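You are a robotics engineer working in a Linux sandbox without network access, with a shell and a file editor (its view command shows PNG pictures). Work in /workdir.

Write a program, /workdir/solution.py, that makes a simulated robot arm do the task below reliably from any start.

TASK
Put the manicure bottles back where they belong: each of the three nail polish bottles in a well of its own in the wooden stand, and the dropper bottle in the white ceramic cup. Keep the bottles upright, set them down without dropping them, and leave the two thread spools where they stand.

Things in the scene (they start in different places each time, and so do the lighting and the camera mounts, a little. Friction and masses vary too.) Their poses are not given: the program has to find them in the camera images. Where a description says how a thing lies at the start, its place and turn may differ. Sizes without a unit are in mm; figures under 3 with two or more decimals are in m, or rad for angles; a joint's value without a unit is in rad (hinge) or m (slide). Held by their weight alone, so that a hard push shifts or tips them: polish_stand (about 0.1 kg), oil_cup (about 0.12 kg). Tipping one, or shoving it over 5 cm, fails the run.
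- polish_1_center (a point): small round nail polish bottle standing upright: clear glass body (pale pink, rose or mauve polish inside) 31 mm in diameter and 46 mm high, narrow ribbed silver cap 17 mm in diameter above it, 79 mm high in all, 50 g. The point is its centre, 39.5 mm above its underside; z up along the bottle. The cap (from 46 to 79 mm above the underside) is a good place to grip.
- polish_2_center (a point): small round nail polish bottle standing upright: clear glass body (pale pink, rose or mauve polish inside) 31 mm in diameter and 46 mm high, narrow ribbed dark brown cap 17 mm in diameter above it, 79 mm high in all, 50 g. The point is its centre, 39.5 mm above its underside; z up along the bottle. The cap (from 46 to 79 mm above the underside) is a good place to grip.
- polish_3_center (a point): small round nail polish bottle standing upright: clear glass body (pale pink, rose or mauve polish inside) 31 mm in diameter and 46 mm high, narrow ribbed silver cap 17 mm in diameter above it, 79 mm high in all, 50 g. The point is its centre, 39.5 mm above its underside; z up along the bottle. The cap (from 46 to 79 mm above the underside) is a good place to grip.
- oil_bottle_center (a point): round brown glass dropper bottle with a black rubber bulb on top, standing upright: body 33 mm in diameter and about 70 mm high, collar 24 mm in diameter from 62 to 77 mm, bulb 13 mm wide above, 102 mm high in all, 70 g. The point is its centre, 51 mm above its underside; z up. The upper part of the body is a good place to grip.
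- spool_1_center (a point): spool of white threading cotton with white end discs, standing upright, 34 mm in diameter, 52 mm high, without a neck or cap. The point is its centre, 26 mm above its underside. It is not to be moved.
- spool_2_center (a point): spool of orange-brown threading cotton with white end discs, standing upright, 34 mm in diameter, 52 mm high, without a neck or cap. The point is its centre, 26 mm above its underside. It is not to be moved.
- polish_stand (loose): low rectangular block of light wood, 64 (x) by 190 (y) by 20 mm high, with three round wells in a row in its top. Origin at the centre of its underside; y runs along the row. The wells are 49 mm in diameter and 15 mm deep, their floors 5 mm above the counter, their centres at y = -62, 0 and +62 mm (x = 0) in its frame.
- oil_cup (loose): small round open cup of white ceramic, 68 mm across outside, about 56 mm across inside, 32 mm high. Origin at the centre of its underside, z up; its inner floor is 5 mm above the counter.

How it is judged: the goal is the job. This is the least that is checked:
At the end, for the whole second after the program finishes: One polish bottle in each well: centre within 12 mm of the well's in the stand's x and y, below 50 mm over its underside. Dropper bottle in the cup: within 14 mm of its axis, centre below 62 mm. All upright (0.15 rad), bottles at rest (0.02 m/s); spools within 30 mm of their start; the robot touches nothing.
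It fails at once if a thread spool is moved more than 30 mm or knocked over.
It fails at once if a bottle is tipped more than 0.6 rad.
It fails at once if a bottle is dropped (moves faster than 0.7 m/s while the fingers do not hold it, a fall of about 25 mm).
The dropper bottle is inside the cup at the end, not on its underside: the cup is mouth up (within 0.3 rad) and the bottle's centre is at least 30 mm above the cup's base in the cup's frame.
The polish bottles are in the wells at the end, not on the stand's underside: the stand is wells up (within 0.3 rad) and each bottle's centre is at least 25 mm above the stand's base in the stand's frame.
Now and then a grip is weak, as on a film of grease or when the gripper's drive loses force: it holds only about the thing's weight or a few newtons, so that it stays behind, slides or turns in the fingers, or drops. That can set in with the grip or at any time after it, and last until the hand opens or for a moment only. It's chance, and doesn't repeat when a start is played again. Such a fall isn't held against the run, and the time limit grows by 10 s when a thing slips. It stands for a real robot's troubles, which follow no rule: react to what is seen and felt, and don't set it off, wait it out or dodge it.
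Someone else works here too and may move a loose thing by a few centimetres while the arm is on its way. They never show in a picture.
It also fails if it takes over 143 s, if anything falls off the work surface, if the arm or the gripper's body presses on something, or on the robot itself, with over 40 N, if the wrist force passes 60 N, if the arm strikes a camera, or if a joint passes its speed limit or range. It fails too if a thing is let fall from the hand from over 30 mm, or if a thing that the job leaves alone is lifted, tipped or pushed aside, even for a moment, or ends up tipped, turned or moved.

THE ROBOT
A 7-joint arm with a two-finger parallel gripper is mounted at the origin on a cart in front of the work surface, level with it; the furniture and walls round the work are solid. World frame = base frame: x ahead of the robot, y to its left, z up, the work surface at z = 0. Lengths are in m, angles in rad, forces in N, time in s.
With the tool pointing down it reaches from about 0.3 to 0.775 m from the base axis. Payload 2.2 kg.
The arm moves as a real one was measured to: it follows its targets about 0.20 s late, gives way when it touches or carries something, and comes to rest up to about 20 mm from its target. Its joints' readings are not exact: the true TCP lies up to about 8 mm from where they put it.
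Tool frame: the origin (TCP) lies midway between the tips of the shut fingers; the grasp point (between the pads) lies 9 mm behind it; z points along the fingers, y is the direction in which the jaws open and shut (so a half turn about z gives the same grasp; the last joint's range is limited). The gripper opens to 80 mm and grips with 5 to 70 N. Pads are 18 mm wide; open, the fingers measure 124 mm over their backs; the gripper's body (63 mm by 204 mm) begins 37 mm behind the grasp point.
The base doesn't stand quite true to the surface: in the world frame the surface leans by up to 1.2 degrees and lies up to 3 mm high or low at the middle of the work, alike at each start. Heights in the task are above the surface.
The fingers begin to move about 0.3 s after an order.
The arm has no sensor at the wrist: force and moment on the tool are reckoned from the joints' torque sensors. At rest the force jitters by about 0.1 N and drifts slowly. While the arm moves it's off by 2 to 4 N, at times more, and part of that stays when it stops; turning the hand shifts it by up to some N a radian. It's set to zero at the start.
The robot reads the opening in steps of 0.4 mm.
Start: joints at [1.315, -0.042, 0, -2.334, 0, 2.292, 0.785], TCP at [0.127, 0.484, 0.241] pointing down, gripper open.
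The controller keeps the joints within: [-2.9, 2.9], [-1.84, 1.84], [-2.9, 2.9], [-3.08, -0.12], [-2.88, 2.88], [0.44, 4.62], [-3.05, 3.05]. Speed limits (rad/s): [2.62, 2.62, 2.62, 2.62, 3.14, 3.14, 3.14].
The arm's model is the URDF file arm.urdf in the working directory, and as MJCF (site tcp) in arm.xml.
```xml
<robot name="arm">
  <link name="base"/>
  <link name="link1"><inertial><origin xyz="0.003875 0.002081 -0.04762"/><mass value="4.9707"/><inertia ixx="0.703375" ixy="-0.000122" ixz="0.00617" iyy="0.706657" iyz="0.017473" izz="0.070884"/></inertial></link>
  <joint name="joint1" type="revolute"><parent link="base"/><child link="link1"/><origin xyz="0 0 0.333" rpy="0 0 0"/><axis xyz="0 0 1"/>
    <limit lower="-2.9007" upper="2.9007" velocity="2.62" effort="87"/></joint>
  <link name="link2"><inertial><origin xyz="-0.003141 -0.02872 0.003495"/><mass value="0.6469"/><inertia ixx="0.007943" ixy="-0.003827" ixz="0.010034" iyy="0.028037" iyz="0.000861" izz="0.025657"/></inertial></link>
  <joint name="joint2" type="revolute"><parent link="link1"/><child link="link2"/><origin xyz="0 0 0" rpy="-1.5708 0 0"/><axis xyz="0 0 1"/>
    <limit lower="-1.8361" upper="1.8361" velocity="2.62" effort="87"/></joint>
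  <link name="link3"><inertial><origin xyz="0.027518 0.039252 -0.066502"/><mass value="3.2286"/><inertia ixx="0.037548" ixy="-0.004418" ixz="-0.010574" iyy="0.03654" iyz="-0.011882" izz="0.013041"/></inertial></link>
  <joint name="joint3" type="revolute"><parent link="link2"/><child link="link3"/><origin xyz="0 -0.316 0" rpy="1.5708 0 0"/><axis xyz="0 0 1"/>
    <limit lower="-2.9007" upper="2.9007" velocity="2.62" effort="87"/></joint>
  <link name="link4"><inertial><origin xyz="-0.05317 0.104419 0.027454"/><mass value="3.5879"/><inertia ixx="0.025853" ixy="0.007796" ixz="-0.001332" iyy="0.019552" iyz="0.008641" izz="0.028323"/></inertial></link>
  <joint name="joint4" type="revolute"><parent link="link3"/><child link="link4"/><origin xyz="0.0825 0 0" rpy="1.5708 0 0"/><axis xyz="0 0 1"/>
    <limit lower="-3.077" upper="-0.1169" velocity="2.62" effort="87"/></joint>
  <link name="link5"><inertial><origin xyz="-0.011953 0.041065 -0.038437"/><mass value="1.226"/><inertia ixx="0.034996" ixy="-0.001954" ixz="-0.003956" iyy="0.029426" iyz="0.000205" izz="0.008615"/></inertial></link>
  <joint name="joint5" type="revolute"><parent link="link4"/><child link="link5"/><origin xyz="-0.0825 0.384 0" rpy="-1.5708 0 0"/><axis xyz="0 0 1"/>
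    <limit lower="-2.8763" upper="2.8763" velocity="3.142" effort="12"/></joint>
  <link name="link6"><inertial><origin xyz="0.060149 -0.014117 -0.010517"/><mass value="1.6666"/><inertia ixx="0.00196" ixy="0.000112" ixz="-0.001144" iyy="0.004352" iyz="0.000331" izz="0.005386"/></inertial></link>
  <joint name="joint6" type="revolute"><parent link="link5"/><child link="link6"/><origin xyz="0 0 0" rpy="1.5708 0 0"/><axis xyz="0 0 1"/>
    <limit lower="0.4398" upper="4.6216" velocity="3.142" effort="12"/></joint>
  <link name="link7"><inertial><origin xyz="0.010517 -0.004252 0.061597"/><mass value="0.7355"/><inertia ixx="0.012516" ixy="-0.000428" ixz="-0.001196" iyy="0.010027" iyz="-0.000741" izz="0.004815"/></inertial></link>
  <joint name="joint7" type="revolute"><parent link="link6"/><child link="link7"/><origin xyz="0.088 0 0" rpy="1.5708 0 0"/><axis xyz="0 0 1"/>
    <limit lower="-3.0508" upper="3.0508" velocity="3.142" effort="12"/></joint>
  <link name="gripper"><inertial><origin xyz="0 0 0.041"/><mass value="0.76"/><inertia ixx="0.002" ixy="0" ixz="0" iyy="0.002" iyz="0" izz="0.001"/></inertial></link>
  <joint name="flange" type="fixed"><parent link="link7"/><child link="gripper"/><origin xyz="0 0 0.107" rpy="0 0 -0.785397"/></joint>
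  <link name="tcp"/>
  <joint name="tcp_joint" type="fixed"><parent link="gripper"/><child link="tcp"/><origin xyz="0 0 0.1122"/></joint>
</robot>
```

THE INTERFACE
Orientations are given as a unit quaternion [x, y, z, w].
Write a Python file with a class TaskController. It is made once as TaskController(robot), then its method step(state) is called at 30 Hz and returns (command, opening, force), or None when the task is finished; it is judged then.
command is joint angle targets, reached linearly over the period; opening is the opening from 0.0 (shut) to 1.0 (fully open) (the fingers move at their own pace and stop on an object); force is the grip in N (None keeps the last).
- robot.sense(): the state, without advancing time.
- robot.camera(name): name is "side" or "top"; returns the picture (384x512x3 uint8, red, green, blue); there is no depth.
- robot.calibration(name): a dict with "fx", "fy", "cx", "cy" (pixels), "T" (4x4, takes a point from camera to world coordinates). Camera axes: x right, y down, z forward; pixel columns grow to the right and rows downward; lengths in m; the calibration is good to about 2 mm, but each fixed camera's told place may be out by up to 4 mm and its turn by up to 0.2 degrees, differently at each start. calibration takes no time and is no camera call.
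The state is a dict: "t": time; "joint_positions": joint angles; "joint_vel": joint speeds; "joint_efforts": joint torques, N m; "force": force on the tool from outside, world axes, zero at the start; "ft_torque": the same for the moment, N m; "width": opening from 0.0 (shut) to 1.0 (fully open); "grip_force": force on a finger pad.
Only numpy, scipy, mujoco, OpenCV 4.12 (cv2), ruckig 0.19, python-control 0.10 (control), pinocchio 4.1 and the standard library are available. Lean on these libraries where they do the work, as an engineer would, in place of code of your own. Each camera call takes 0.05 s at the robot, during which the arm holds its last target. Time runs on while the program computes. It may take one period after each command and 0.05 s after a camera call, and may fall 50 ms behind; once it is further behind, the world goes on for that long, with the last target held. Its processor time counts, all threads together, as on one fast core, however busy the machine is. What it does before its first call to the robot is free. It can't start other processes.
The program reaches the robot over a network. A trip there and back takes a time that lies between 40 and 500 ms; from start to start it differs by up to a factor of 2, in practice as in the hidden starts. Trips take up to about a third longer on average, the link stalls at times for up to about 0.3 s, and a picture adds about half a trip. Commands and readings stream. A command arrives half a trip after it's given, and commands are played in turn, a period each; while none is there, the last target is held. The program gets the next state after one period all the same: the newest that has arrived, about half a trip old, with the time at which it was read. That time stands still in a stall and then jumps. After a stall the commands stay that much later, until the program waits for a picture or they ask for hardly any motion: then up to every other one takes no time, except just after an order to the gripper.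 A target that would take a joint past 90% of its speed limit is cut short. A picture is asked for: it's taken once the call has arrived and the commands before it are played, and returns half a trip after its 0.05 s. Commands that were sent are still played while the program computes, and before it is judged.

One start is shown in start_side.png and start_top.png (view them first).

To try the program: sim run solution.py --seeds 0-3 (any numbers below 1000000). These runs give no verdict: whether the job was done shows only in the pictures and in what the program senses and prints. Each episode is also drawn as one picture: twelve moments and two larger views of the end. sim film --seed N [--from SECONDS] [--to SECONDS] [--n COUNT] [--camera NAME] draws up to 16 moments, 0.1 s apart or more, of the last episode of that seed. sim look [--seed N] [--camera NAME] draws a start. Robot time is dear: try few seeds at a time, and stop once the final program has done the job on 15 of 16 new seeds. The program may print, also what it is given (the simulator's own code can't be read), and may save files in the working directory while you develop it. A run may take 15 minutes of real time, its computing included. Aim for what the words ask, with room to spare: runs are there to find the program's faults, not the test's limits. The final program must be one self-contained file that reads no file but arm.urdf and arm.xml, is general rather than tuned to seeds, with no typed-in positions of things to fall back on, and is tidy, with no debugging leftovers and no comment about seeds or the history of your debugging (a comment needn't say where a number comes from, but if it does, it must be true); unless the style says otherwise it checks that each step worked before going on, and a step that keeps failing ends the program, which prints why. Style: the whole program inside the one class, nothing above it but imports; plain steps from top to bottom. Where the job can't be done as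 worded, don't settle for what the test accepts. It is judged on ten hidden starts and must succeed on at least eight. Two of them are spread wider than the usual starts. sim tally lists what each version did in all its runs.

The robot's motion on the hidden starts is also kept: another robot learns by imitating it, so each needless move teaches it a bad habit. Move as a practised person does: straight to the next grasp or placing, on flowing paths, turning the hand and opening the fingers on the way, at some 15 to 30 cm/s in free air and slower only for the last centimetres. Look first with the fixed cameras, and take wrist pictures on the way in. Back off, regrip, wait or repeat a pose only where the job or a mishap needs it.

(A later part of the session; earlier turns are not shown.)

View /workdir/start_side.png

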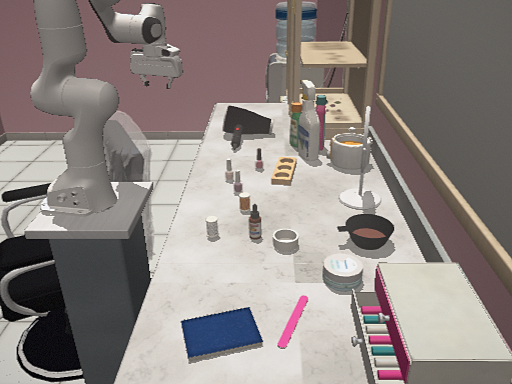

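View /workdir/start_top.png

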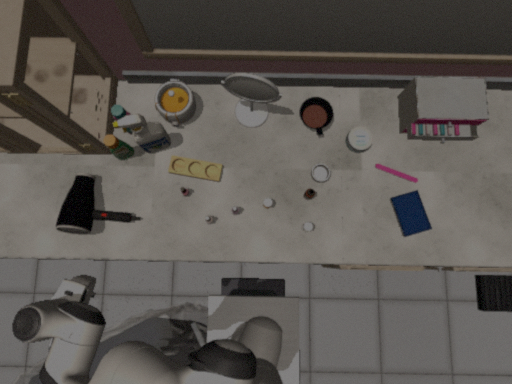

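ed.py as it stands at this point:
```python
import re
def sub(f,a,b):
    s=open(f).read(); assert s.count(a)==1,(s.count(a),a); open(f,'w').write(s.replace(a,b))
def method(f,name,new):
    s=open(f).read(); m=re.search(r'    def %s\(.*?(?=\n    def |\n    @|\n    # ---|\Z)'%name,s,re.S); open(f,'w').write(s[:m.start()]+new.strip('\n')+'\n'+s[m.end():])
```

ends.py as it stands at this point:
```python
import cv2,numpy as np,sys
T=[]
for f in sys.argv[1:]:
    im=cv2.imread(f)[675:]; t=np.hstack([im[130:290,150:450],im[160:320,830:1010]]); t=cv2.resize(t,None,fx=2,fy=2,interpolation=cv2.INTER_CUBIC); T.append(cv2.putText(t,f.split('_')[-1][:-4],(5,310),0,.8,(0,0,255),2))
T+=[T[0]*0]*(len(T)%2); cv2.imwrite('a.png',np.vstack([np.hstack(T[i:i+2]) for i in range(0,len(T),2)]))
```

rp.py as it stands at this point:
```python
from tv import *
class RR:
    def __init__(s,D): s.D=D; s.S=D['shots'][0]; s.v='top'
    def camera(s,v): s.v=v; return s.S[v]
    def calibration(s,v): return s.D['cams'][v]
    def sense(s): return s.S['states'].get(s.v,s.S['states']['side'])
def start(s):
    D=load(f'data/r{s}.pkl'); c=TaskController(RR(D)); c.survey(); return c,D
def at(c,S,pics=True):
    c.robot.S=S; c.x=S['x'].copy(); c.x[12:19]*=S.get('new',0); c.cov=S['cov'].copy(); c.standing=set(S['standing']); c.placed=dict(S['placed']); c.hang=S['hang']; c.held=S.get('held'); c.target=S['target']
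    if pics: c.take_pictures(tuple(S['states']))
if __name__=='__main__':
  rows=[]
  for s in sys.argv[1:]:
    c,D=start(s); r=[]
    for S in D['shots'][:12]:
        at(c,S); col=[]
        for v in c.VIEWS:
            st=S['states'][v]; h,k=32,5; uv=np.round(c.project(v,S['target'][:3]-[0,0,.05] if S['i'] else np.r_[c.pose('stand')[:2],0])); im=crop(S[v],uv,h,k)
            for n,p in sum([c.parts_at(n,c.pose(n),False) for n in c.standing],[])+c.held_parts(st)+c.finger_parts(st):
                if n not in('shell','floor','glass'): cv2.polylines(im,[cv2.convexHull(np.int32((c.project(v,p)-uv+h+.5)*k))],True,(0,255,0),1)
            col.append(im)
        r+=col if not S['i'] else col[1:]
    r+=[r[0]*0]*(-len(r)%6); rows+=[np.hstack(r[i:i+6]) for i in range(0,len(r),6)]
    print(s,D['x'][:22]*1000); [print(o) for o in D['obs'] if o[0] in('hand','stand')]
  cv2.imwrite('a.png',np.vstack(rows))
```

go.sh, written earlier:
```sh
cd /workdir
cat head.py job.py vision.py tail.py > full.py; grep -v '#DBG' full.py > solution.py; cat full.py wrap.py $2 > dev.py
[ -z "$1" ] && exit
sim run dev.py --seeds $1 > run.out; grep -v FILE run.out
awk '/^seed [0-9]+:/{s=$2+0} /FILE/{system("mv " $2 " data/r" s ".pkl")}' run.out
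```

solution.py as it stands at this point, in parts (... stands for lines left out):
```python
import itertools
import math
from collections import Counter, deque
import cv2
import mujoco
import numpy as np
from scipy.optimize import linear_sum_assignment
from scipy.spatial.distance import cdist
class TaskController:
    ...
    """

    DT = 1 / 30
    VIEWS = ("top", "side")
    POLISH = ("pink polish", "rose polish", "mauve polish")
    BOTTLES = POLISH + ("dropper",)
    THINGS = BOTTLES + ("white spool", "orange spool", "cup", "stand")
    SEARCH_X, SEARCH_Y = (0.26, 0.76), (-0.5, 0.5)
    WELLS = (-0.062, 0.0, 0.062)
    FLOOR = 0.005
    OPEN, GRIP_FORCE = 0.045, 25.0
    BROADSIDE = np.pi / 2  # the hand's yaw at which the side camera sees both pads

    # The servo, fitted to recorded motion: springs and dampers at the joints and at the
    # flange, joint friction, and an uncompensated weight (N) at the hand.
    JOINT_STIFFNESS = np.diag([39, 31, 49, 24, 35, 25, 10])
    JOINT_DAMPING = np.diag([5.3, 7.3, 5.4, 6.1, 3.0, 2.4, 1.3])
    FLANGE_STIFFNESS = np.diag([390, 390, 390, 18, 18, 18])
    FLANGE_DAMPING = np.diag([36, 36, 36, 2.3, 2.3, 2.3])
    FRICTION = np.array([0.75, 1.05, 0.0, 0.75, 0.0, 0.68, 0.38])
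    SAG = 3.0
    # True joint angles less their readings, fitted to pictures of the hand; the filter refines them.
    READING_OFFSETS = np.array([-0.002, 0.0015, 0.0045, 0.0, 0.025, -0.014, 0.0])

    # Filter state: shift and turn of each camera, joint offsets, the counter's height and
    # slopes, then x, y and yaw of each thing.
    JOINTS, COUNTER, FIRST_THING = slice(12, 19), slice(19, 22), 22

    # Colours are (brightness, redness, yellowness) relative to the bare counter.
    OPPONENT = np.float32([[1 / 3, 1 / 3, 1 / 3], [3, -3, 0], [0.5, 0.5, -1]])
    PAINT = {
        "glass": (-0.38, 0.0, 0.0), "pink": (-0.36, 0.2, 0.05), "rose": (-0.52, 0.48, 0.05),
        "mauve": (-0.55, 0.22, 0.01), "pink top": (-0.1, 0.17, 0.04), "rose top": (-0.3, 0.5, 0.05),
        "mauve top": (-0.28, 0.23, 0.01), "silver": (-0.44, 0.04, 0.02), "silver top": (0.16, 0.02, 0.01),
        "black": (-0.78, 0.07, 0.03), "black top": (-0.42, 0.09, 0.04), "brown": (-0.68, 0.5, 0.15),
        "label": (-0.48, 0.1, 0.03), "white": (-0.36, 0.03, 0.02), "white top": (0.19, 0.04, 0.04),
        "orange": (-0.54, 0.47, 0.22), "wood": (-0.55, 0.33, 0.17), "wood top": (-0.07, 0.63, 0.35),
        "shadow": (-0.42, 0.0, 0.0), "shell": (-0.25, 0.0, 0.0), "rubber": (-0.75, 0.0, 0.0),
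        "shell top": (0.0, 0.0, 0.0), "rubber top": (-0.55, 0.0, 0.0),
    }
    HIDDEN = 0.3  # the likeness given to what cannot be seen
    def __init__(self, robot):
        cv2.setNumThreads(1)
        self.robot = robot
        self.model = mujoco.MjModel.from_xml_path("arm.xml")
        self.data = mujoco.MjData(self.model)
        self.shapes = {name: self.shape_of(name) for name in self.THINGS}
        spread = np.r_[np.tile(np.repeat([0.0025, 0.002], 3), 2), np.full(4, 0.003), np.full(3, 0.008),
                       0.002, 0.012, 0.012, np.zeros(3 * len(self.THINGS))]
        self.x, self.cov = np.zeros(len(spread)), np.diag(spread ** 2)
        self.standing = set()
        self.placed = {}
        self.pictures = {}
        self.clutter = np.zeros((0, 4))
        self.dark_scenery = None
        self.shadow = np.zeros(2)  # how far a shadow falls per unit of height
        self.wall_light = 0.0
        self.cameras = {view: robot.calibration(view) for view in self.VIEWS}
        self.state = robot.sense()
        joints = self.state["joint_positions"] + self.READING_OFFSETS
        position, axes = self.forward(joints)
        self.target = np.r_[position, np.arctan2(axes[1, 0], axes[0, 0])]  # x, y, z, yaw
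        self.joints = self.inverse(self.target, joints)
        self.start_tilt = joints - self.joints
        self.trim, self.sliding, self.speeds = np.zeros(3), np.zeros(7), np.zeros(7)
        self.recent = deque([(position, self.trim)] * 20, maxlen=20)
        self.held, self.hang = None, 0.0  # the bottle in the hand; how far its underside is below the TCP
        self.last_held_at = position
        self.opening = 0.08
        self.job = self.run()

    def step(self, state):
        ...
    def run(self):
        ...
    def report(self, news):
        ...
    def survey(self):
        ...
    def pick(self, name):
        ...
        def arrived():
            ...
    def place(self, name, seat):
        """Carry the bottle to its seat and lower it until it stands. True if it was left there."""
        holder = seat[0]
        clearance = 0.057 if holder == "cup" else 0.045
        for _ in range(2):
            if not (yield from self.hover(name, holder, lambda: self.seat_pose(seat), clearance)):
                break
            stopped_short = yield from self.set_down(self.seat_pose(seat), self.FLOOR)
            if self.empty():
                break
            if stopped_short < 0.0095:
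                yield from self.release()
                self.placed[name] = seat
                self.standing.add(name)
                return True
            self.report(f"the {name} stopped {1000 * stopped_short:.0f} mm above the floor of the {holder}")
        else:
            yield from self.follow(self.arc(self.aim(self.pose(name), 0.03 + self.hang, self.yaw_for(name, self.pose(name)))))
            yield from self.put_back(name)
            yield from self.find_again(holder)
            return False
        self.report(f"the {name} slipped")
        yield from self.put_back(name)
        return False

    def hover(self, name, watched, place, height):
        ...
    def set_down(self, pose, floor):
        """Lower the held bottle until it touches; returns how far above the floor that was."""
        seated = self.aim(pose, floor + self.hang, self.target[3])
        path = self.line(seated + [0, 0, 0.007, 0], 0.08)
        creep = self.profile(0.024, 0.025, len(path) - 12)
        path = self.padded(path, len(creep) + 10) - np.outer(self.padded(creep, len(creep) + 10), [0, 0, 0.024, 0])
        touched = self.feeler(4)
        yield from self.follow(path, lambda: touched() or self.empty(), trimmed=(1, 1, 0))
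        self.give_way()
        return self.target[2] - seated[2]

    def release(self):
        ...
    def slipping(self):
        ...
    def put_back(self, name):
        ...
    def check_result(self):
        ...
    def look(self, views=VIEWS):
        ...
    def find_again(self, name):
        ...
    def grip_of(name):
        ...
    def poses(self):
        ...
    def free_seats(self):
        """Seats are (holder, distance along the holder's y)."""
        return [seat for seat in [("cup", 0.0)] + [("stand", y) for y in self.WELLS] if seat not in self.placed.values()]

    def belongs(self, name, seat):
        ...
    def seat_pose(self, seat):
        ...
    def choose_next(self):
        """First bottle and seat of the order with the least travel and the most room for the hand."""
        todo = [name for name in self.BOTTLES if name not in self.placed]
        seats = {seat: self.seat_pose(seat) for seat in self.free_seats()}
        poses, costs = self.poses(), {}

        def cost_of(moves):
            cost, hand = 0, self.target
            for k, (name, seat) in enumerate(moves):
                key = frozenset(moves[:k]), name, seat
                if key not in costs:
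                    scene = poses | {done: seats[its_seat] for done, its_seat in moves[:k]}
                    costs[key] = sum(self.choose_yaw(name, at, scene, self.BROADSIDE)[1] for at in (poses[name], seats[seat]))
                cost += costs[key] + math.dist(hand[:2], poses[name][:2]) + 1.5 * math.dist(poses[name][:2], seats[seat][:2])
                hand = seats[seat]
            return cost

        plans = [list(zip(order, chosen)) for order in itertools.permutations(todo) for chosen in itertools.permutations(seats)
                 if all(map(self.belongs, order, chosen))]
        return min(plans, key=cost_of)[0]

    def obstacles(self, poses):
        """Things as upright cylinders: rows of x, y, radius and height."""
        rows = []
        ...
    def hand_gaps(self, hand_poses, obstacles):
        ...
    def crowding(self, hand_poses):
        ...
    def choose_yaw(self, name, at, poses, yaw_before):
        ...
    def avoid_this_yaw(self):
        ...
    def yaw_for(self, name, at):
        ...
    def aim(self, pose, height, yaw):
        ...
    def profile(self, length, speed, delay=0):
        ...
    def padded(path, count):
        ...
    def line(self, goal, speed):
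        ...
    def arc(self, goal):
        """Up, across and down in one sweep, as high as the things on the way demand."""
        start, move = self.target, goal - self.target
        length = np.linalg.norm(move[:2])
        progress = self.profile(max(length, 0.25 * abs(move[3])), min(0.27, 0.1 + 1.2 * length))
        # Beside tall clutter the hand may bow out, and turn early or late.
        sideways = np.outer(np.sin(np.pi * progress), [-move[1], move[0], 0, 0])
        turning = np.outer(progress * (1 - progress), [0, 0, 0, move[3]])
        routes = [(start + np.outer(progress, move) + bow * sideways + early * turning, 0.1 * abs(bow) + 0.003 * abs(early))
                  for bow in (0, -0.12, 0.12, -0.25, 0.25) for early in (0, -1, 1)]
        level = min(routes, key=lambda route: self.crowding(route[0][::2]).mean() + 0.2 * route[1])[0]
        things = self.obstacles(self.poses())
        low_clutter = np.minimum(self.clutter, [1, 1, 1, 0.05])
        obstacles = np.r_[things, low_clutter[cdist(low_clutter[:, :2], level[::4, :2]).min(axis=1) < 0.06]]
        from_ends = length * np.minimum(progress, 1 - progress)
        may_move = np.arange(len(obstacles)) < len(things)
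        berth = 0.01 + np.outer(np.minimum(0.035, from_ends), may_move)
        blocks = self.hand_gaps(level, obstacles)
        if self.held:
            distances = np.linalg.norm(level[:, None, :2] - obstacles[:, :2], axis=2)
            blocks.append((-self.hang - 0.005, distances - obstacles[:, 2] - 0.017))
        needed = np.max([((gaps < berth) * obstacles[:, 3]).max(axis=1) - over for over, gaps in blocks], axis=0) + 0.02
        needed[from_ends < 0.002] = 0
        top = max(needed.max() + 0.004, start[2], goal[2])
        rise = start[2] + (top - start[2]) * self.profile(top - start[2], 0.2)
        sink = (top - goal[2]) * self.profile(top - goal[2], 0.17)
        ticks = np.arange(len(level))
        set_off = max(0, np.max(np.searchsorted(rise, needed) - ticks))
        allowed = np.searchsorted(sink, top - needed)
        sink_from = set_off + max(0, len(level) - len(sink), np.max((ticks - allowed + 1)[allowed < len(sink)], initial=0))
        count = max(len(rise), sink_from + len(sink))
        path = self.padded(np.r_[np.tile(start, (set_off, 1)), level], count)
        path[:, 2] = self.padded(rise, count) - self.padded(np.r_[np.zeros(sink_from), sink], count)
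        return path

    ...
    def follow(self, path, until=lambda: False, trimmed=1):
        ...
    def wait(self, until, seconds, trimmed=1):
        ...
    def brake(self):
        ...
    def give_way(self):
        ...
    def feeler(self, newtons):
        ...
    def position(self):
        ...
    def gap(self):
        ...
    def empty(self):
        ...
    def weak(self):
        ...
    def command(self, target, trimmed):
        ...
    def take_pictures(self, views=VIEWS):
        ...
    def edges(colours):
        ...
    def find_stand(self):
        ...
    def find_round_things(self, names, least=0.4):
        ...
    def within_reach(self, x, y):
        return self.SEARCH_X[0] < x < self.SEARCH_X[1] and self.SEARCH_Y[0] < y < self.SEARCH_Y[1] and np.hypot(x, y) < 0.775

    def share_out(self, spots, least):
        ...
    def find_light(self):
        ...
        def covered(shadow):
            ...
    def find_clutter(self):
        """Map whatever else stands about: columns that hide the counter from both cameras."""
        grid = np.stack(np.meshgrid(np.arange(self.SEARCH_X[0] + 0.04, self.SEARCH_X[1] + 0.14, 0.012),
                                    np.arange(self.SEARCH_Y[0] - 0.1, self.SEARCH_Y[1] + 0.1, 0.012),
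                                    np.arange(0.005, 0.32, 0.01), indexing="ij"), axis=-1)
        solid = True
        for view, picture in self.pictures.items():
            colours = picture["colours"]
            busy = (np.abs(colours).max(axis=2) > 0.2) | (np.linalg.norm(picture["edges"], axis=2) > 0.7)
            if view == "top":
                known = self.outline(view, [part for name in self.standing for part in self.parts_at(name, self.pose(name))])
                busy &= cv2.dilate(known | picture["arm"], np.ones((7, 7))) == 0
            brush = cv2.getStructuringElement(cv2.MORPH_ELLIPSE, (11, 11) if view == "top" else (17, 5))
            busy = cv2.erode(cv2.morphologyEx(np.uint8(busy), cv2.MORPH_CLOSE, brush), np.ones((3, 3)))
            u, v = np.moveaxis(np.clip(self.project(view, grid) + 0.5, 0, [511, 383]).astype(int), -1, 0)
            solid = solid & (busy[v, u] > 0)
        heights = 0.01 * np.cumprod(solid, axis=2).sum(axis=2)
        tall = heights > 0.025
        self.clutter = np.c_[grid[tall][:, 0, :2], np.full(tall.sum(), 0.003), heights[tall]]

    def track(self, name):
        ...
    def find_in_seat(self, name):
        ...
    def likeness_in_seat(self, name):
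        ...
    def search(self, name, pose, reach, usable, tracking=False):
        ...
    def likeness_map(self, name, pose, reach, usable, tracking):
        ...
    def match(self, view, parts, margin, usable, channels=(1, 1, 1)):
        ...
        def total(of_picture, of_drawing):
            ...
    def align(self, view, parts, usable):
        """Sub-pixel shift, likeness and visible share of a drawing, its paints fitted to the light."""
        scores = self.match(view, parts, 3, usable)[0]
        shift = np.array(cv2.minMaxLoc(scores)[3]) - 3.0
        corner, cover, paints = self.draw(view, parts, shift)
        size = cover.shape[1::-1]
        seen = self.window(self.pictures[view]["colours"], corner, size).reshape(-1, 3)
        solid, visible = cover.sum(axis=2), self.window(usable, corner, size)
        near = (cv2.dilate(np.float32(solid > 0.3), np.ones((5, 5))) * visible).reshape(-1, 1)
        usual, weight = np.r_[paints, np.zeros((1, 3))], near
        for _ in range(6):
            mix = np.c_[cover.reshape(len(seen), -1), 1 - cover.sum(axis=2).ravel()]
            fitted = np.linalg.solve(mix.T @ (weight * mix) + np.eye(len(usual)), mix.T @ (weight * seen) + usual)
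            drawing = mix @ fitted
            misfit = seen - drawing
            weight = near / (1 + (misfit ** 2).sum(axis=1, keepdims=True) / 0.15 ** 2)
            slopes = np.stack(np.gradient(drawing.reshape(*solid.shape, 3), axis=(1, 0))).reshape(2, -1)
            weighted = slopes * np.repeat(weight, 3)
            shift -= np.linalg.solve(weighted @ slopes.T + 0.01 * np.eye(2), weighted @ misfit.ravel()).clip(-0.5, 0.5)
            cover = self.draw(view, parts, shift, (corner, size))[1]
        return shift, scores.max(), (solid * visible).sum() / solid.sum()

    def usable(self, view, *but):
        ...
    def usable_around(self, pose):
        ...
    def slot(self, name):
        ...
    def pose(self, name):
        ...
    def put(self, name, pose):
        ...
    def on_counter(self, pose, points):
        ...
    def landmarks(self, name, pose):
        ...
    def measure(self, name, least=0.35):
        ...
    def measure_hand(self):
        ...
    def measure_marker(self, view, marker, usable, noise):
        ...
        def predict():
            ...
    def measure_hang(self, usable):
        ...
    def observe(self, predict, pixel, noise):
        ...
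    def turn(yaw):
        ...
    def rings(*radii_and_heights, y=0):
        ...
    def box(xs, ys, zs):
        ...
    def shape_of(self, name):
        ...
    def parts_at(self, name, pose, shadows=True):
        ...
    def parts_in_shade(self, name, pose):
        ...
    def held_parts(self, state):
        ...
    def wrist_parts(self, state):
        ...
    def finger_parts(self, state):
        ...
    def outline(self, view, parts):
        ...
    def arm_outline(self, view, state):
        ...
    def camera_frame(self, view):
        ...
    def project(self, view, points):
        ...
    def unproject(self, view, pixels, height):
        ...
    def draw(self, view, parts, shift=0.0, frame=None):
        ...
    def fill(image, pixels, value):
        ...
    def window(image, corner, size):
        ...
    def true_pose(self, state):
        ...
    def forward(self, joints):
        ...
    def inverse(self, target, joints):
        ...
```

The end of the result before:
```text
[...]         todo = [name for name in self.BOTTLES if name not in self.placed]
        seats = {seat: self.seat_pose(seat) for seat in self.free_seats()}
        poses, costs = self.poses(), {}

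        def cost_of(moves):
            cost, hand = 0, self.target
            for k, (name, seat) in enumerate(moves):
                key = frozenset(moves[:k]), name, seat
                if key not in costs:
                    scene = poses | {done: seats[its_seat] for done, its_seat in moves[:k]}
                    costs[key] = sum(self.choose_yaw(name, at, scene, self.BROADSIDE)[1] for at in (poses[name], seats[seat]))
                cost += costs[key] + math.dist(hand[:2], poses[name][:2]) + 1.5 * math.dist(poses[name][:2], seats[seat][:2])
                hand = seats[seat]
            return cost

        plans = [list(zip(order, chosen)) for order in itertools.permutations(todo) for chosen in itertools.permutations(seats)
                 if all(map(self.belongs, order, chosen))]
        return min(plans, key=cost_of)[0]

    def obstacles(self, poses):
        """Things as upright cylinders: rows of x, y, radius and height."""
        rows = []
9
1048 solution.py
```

```bash
cd /workdir; python - <<'E'
from ed import *
f='job.py'
sub(f,'''        touched = self.feeler(4)
        yield from self.follow(path, lambda: touched() or self.empty(), trimmed=(1, 1, 0))
''','''        light_touch, firm_touch = self.feeler(4), self.feeler(5.5)

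        def stopped():
            return self.empty() or firm_touch() or (light_touch() and self.position()[2] < seated[2] + 0.003)

        yield from self.follow(path, stopped, trimmed=(1, 1, 0))
''')
sub(f,'''            yield from self.follow(self.arc(self.aim(self.pose(name), 0.03 + self.hang, self.yaw_for(name, self.pose(name)))))
''','''            # Twice on the rim: start afresh with a new grip and a clear view of the holder.
            origin = self.pose(name)
            yield from self.follow(self.arc(self.aim(origin, 0.03 + self.hang, self.yaw_for(name, origin))))
''')
sub(f,'''        return [seat for seat in [("cup", 0.0)] + [("stand", y) for y in self.WELLS] if seat not in self.placed.values()]''','''        seats = [("cup", 0.0)] + [("stand", y) for y in self.WELLS]
        return [seat for seat in seats if seat not in self.placed.values()]''')
sub(f,'''                key = frozenset(moves[:k]), name, seat
''','''                key, start, end = (frozenset(moves[:k]), name, seat), poses[name], seats[seat]
''')
sub(f,'for at in (poses[name], seats[seat]))','for at in (start, end))')
sub(f,'''math.dist(hand[:2], poses[name][:2]) + 1.5 * math.dist(poses[name][:2], seats[seat][:2])
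                hand = seats[seat]''','''math.dist(hand[:2], start[:2]) + 1.5 * math.dist(start[:2], end[:2])
                hand = end''')
sub(f,'''permutations(todo) for chosen in itertools.permutations(seats)
                 if all''','''permutations(todo)
                 for chosen in itertools.permutations(seats) if all''')
sub(f,'''        routes = [(start + np.outer(progress, move) + bow * sideways + early * turning, 0.1 * abs(bow) + 0.003 * abs(early))
''','''        straight = start + np.outer(progress, move)
        routes = [(straight + bow * sideways + early * turning, 0.02 * abs(bow) + 0.0006 * abs(early))
''')
sub(f,'0.2 * route[1]','route[1]')
f='vision.py'
sub(f,'''        return self.SEARCH_X[0] < x < self.SEARCH_X[1] and self.SEARCH_Y[0] < y < self.SEARCH_Y[1] and np.hypot(x, y) < 0.775''','''        (near, far), (right, left) = self.SEARCH_X, self.SEARCH_Y
        return near < x < far and right < y < left and np.hypot(x, y) < 0.79''')
sub(f,'''                known = self.outline(view, [part for name in self.standing for part in self.parts_at(name, self.pose(name))])
                busy &= cv2.dilate(known |''','''                known = [part for name in self.standing for part in self.parts_at(name, self.pose(name))]
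                busy &= cv2.dilate(self.outline(view, known) |''')
sub('head.py','self.standing = set()\n        self.placed = {}\n','self.standing = set()  # things whose place is known and that are not in the hand\n        self.placed = {}  # bottle: seat\n')
sub('head.py','    # Filter state: shift','    # Filter state x: shift')
sub('head.py','(-0.5, 0.5)\n','(-0.5, 0.5)  # the part of the counter that the arm can serve\n')
E
bash go.sh; awk 'length>120' solution.py; grep -n 'DBG\|print(\|seed' solution.py; sim run solution.py --seeds 100-107
```

```text
        sink_from = set_off + max(0, len(level) - len(sink), np.max((ticks - allowed + 1)[allowed < len(sink)], initial=0))
99:            print(f"Stopped: {reason}")
119:        print(f"{self.state['t']:5.1f} s: {news}")
seed 100: ran (37.6 s, 3.57 s of it while the program computed)
  peaks (forces smoothed over 0.04 s; joint_speed as a share of its limit): {'wrist_N': 7.35, 'joint_speed': 0.32}
  printed:
     11.7 s: the pink polish is in the stand
     19.7 s: the mauve polish is in the stand
     26.7 s: the rose polish is in the stand
     34.9 s: the dropper is in the cup
     36.3 s: done
seed 101: ran (44.87 s, 3.41 s of it while the program computed)
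  peaks (forces smoothed over 0.04 s; joint_speed as a share of its limit): {'wrist_N': 6.11, 'joint_speed': 0.48}
  printed:
     11.5 s: the mauve polish is in the stand
     19.1 s: the rose polish is in the stand
     26.9 s: the dropper is in the cup
     35.7 s: the pink polish is in the stand
     37.1 s: looking for the mauve polish
    Stopped: the mauve polish is nowhere to be seen standing; it may have fallen over
seed 102: ran (45.73 s, 4.38 s of it while the program computed)
  peaks (forces smoothed over 0.04 s; joint_speed as a share of its limit): {'wrist_N': 6.18, 'joint_speed': 0.39}; upsets: ['polish_1 was moved 26 mm at 5.4 s']
  printed:
      6.8 s: the pink polish has moved 24 mm
     13.6 s: the pink polish is in the stand
     20.8 s: the rose polish is in the stand
     28.1 s: the dropper is in the cup
     34.1 s: the mauve polish slipped
     43.0 s: the mauve polish is in the stand
     44.4 s: done
seed 103: ran (46.98 s, 3.71 s of it while the program computed)
  peaks (forces smoothed over 0.04 s; joint_speed as a share of its limit): {'wrist_N': 7.85, 'joint_speed': 0.34}; upsets: ['polish_1 was moved 18 mm at 4.3 s']
  printed:
      5.4 s: the pink polish has moved 22 mm
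     14.1 s: the pink polish is in the stand
     23.1 s: the dropper is in the cup
     30.9 s: the rose polish is in the stand
     35.3 s: the mauve polish slipped
     44.2 s: the mauve polish is in the stand
     45.6 s: done
seed 104: ran (37.11 s, 2.98 s of it while the program computed)
  peaks (forces smoothed over 0.04 s; joint_speed as a share of its limit): {'wrist_N': 4.87, 'joint_speed': 0.38}
  printed:
     11.3 s: the pink polish is in the stand
     19.5 s: the rose polish is in the stand
     26.5 s: the dropper is in the cup
     34.2 s: the mauve polish is in the stand
     35.8 s: done
seed 105: ran (38.56 s, 3.12 s of it while the program computed)
  peaks (forces smoothed over 0.04 s; joint_speed as a share of its limit): {'wrist_N': 8.28, 'joint_speed': 0.35}; upsets: ['polish_1 was moved 29 mm at 15.8 s']
  printed:
     12.2 s: the dropper is in the cup
     19.0 s: the pink polish has moved 30 mm
     21.1 s: the mauve polish is in the stand
     28.5 s: the rose polish is in the stand
     35.8 s: the pink polish is in the stand
     37.2 s: done
seed 106: ran (41.43 s, 5.72 s of it while the program computed)
  peaks (forces smoothed over 0.04 s; joint_speed as a share of its limit): {'wrist_N': 7.3, 'joint_speed': 0.64}
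  printed:
     14.6 s: the rose polish is in the stand
     23.9 s: the mauve polish is in the stand
     30.9 s: the pink polish is in the stand
     38.8 s: the dropper is in the cup
     40.1 s: done
seed 107: ran (39.93 s, 3.66 s of it while the program computed)
  peaks (forces smoothed over 0.04 s; joint_speed as a share of its limit): {'wrist_N': 7.89, 'joint_speed': 0.46}
  printed:
     13.0 s: the rose polish is in the stand
     21.1 s: the mauve polish is in the stand
     28.6 s: the pink polish is in the stand
     37.1 s: the dropper is in the cup
     38.6 s: done
seed 100 drawn, picture: /workdir/pics/film_53_100.png
seed 101 drawn, picture: /workdir/pics/film_53_101.png
seed 102 drawn, picture: /workdir/pics/film_53_102.png
seed 103 drawn, picture: /workdir/pics/film_53_103.png
seed 104 drawn, picture: /workdir/pics/film_53_104.png
seed 105 drawn, picture: /workdir/pics/film_53_105.png
seed 106 drawn, picture: /workdir/pics/film_53_106.png
seed 107 drawn, picture: /workdir/pics/film_53_107.png
8 run
```

```bash
cd /workdir; python ends.py pics/film_53_*.png
```

View /workdir/a.png

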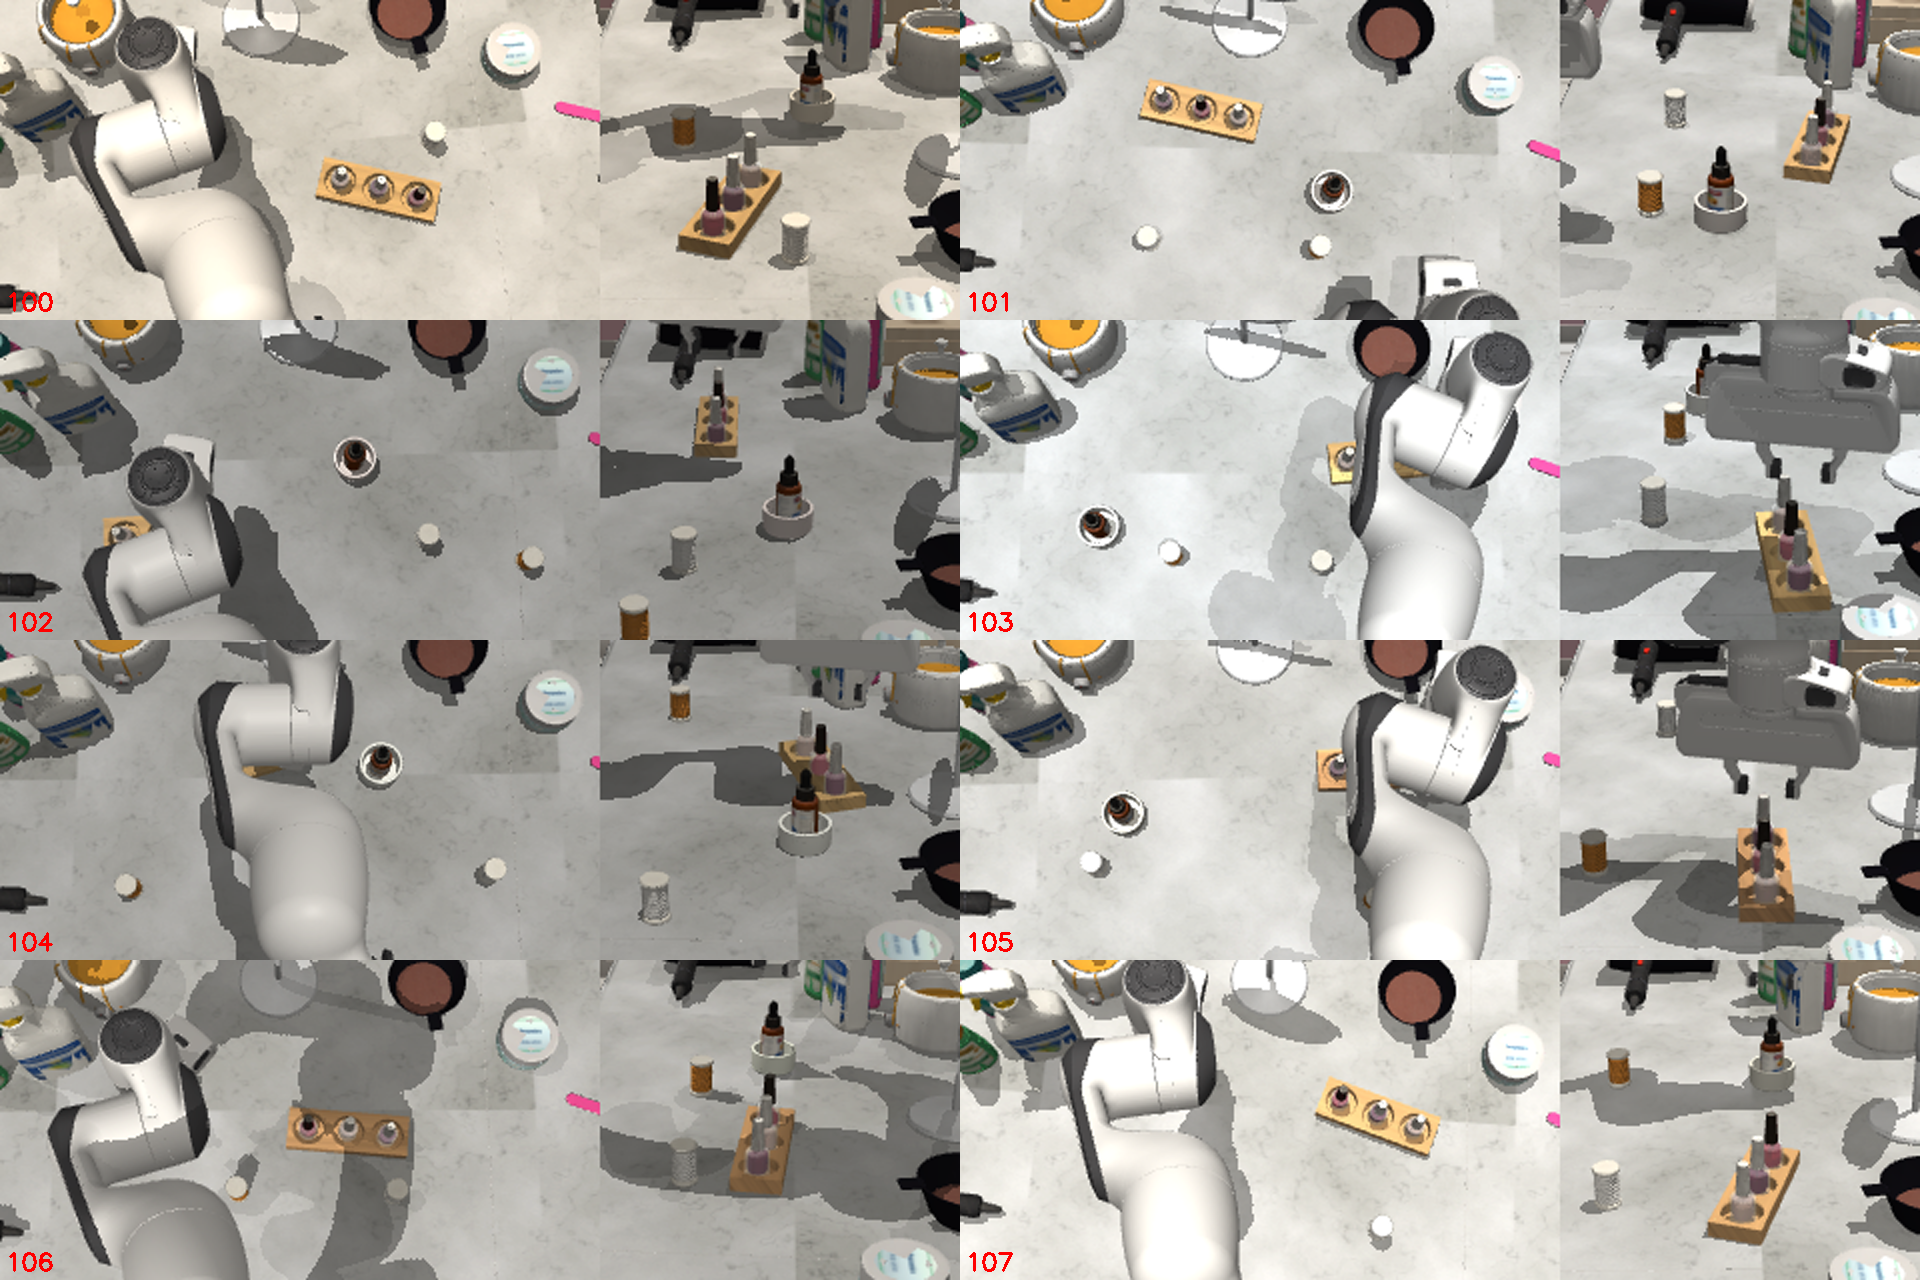

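```bash
cd /workdir; bash go.sh 101 | grep -v 'hang\|touch'; bash go.sh 106 | grep -v 'hang\|touch'
cat > ts.py <<'E'
from rp import *
from multiprocessing import Pool
def job(s):
    c,D=start(s); out=[]
    def one(n):
        P=c.pictures; r=[c.likeness_in_seat(n)]
        for v in c.VIEWS:
            if v in P: c.pictures={v:P[v]}; r.append(c.likeness_in_seat(n))
            else: r.append(np.nan)
        c.pictures=P; return np.array(r)
    for k,S in enumerate(D['shots'][1:]):
        at(c,S)
        for n in list(c.placed): out.append(('placed',s,k,n,one(n)))
        if len(c.placed)==4 or (s=='101' and k>8): continue
        for seat in c.free_seats():
            at(c,S,False); n='dropper' if seat[0]=='cup' else [b for b in c.POLISH if b not in c.placed][0]
            c.placed[n]=seat; c.standing.add(n); out.append(('absent',s,k,n,one(n)))
    return out
O=sum(Pool(4).map(job,sys.argv[1:]),[])
for t in('placed','absent'):
  X=np.array([o[4] for o in O if o[0]==t])
  for j in range(3): x=X[:,j]; x=x[abs(x-.3)>.01]; print(t,j,len(x),np.percentile(x,[0,2,10,50,90,98,100]))
for o in O:
    if (o[0]=='placed' and o[4][0]<.28) or (o[0]=='absent' and o[4][0]>.42): print(o)
E
OMP_NUM_THREADS=1 python ts.py 3 4 5 6 7 8 9 10 11 12 13 14 101 106; python - <<'E'
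from rp import *
c,D=start(106); S=D['shots'][0]; im=np.full((384,640,3),255,np.uint8); px=lambda p:(int(320-p[1]*500),int((.93-p[0])*500))
for x,y,r,h in np.r_[c.obstacles(c.poses()),c.clutter+[0,0,.002,0]]: cv2.circle(im,px((x,y)),int(r*500),(0,0,255) if h>.115 else (170,170,170),-1)
cv2.polylines(im,[np.int32([px(l[2]) for l in D['log']])],False,(0,0,0)); print([round(s['target'][3]-1.57,1) for s in D['shots']])
for n in c.THINGS[:-1]: print(n,c.pose(n),[(round(float(m[0]),2),m[1][:2].round(2).tolist()) for m in sorted(c.matches,key=lambda m:-m[0]) if m[2]==n][:5])
cv2.imwrite('a.png',np.hstack([S['side'][...,::-1],S['top'][...,::-1],im]))
E
```

View /workdir/a.png

```text
seed 101: ran (50.34 s, 3.61 s of it while the program computed)
  peaks (forces smoothed over 0.04 s; joint_speed as a share of its limit): {'wrist_N': 7.58, 'joint_speed': 0.48}
  printed:
    mauve polish grip 16.6 25.0 [-0.   0.2 -0. ] -0.2
      8.4 s: the mauve polish slipped
    mauve polish grip 16.6 25.0 [ 1.6 -0.5 -0.3] -0.2
     17.0 s: the mauve polish is in the stand
    rose polish grip 16.2 25.0 [ 1.4  0.1 -1.5] -0.2
     24.2 s: the rose polish is in the stand
    unseen {'mauve polish'}
    dropper grip 22.7 24.9 [ 1.  -0.8 -1.4] -0.2
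    unseen {'mauve polish'}
     32.2 s: the dropper is in the cup
    unseen {'mauve polish'}
    pink polish grip 16.6 25.0 [-0.1 -0.2 -0.4] -0.2
     41.1 s: the pink polish is in the stand
    unseen {'mauve polish'}
     42.6 s: looking for the mauve polish
    Stopped: the mauve polish is nowhere to be seen standing; it may have fallen over
seed 101 drawn, picture: /workdir/pics/film_54_101.png
1 run
seed 106: ran (41.71 s, 6.12 s of it while the program computed)
  peaks (forces smoothed over 0.04 s; joint_speed as a share of its limit): {'wrist_N': 4.51, 'joint_speed': 0.64}
  printed:
    rose polish grip 16.6 23.2 [-0.8  0.4 -0.3] -0.1
     14.8 s: the rose polish is in the stand
    mauve polish grip 16.6 25.1 [ 1.5  1.1 -0.6] -1.2
     24.0 s: the mauve polish is in the stand
    pink polish grip 16.6 24.9 [ 1.9 -0.1 -1.4] -0.2
     31.0 s: the pink polish is in the stand
    dropper grip 22.7 17.9 [ 1.8 -0.9 -1.3] -0.2
     39.0 s: the dropper is in the cup
     40.4 s: done
seed 106 drawn, picture: /workdir/pics/film_55_106.png
1 run
placed 0 218 [0.2099 0.275  0.3523 0.5256 0.728  0.8196 0.9003]
placed 1 37 [0.315  0.3155 0.4514 0.7706 0.8452 0.9029 0.9262]
placed 2 214 [0.2099 0.225  0.3357 0.5041 0.6968 0.7886 0.828 ]
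absent 0 288 [-0.1935 -0.1174 -0.0173  0.1053  0.2655  0.4119  0.4364]
absent 1 66 [0.0679 0.0945 0.155  0.2296 0.4225 0.4505 0.4662]
absent 2 285 [-0.2292 -0.177  -0.0426  0.0802  0.2657  0.4006  0.4364]
('absent', '10', 3, 'rose polish', array([0.4349,    nan, 0.4349]))
('placed', '11', 6, 'dropper', array([0.2707,    nan, 0.2707]))
('placed', '101', 5, 'mauve polish', array([0.2139,    nan, 0.2139]))
('placed', '101', 6, 'mauve polish', array([0.2135,    nan, 0.2135]))
('absent', '101', 6, 'pink polish', array([0.4364,    nan, 0.4364]))
('placed', '101', 7, 'mauve polish', array([0.2169,    nan, 0.2169]))
('placed', '101', 9, 'mauve polish', array([0.2099, 0.3   , 0.2099], dtype=float32))
('absent', '106', 5, 'dropper', array([0.4221, 0.4221, 0.3001], dtype=float32))
[np.float64(-0.3), np.float64(-0.1), np.float64(0.0), np.float64(0.0), np.float64(-1.2), np.float64(-0.2), np.float64(-0.2), np.float64(-0.2), np.float64(-0.2), np.float64(-0.2), np.float64(-0.7), np.float64(-0.7)]
pink polish [ 0.4531 -0.106   0.    ] [(0.63, [0.45, -0.11]), (0.62, [0.45, -0.11]), (0.51, [0.35, 0.35]), (0.44, [0.51, 0.25]), (0.33, [0.47, 0.08])]
rose polish [0.3544 0.3526 0.    ] [(0.69, [0.35, 0.35]), (0.58, [0.45, -0.11]), (0.57, [0.45, -0.11]), (0.44, [0.38, -0.21]), (0.44, [0.38, -0.21])]
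mauve polish [0.5059 0.245  0.    ] [(0.6, [0.45, -0.1]), (0.59, [0.45, -0.11]), (0.5, [0.35, 0.35]), (0.42, [0.51, 0.25]), (0.35, [0.47, 0.08])]
dropper [ 0.3808 -0.2093  0.    ] [(0.7, [0.38, -0.21]), (0.69, [0.38, -0.21]), (0.35, [0.47, 0.08]), (0.32, [0.35, 0.35]), (0.24, [0.29, 0.39])]
white spool [ 0.4719 -0.1646  0.    ] [(0.45, [0.48, 0.08]), (0.4, [0.47, -0.16]), (0.35, [0.58, 0.16]), (0.33, [0.38, -0.21]), (0.33, [0.43, -0.08])]
orange spool [0.4756 0.0793 0.    ] [(0.59, [0.48, 0.08]), (0.37, [0.38, -0.21]), (0.36, [0.38, -0.22]), (0.33, [0.47, -0.16]), (0.32, [0.45, -0.09])]
cup [0.576  0.1749 0.    ] [(0.54, [0.58, 0.17]), (0.53, [0.57, 0.17]), (0.51, [0.57, 0.17]), (0.5, [0.58, 0.17]), (0.34, [0.72, -0.38])]
```

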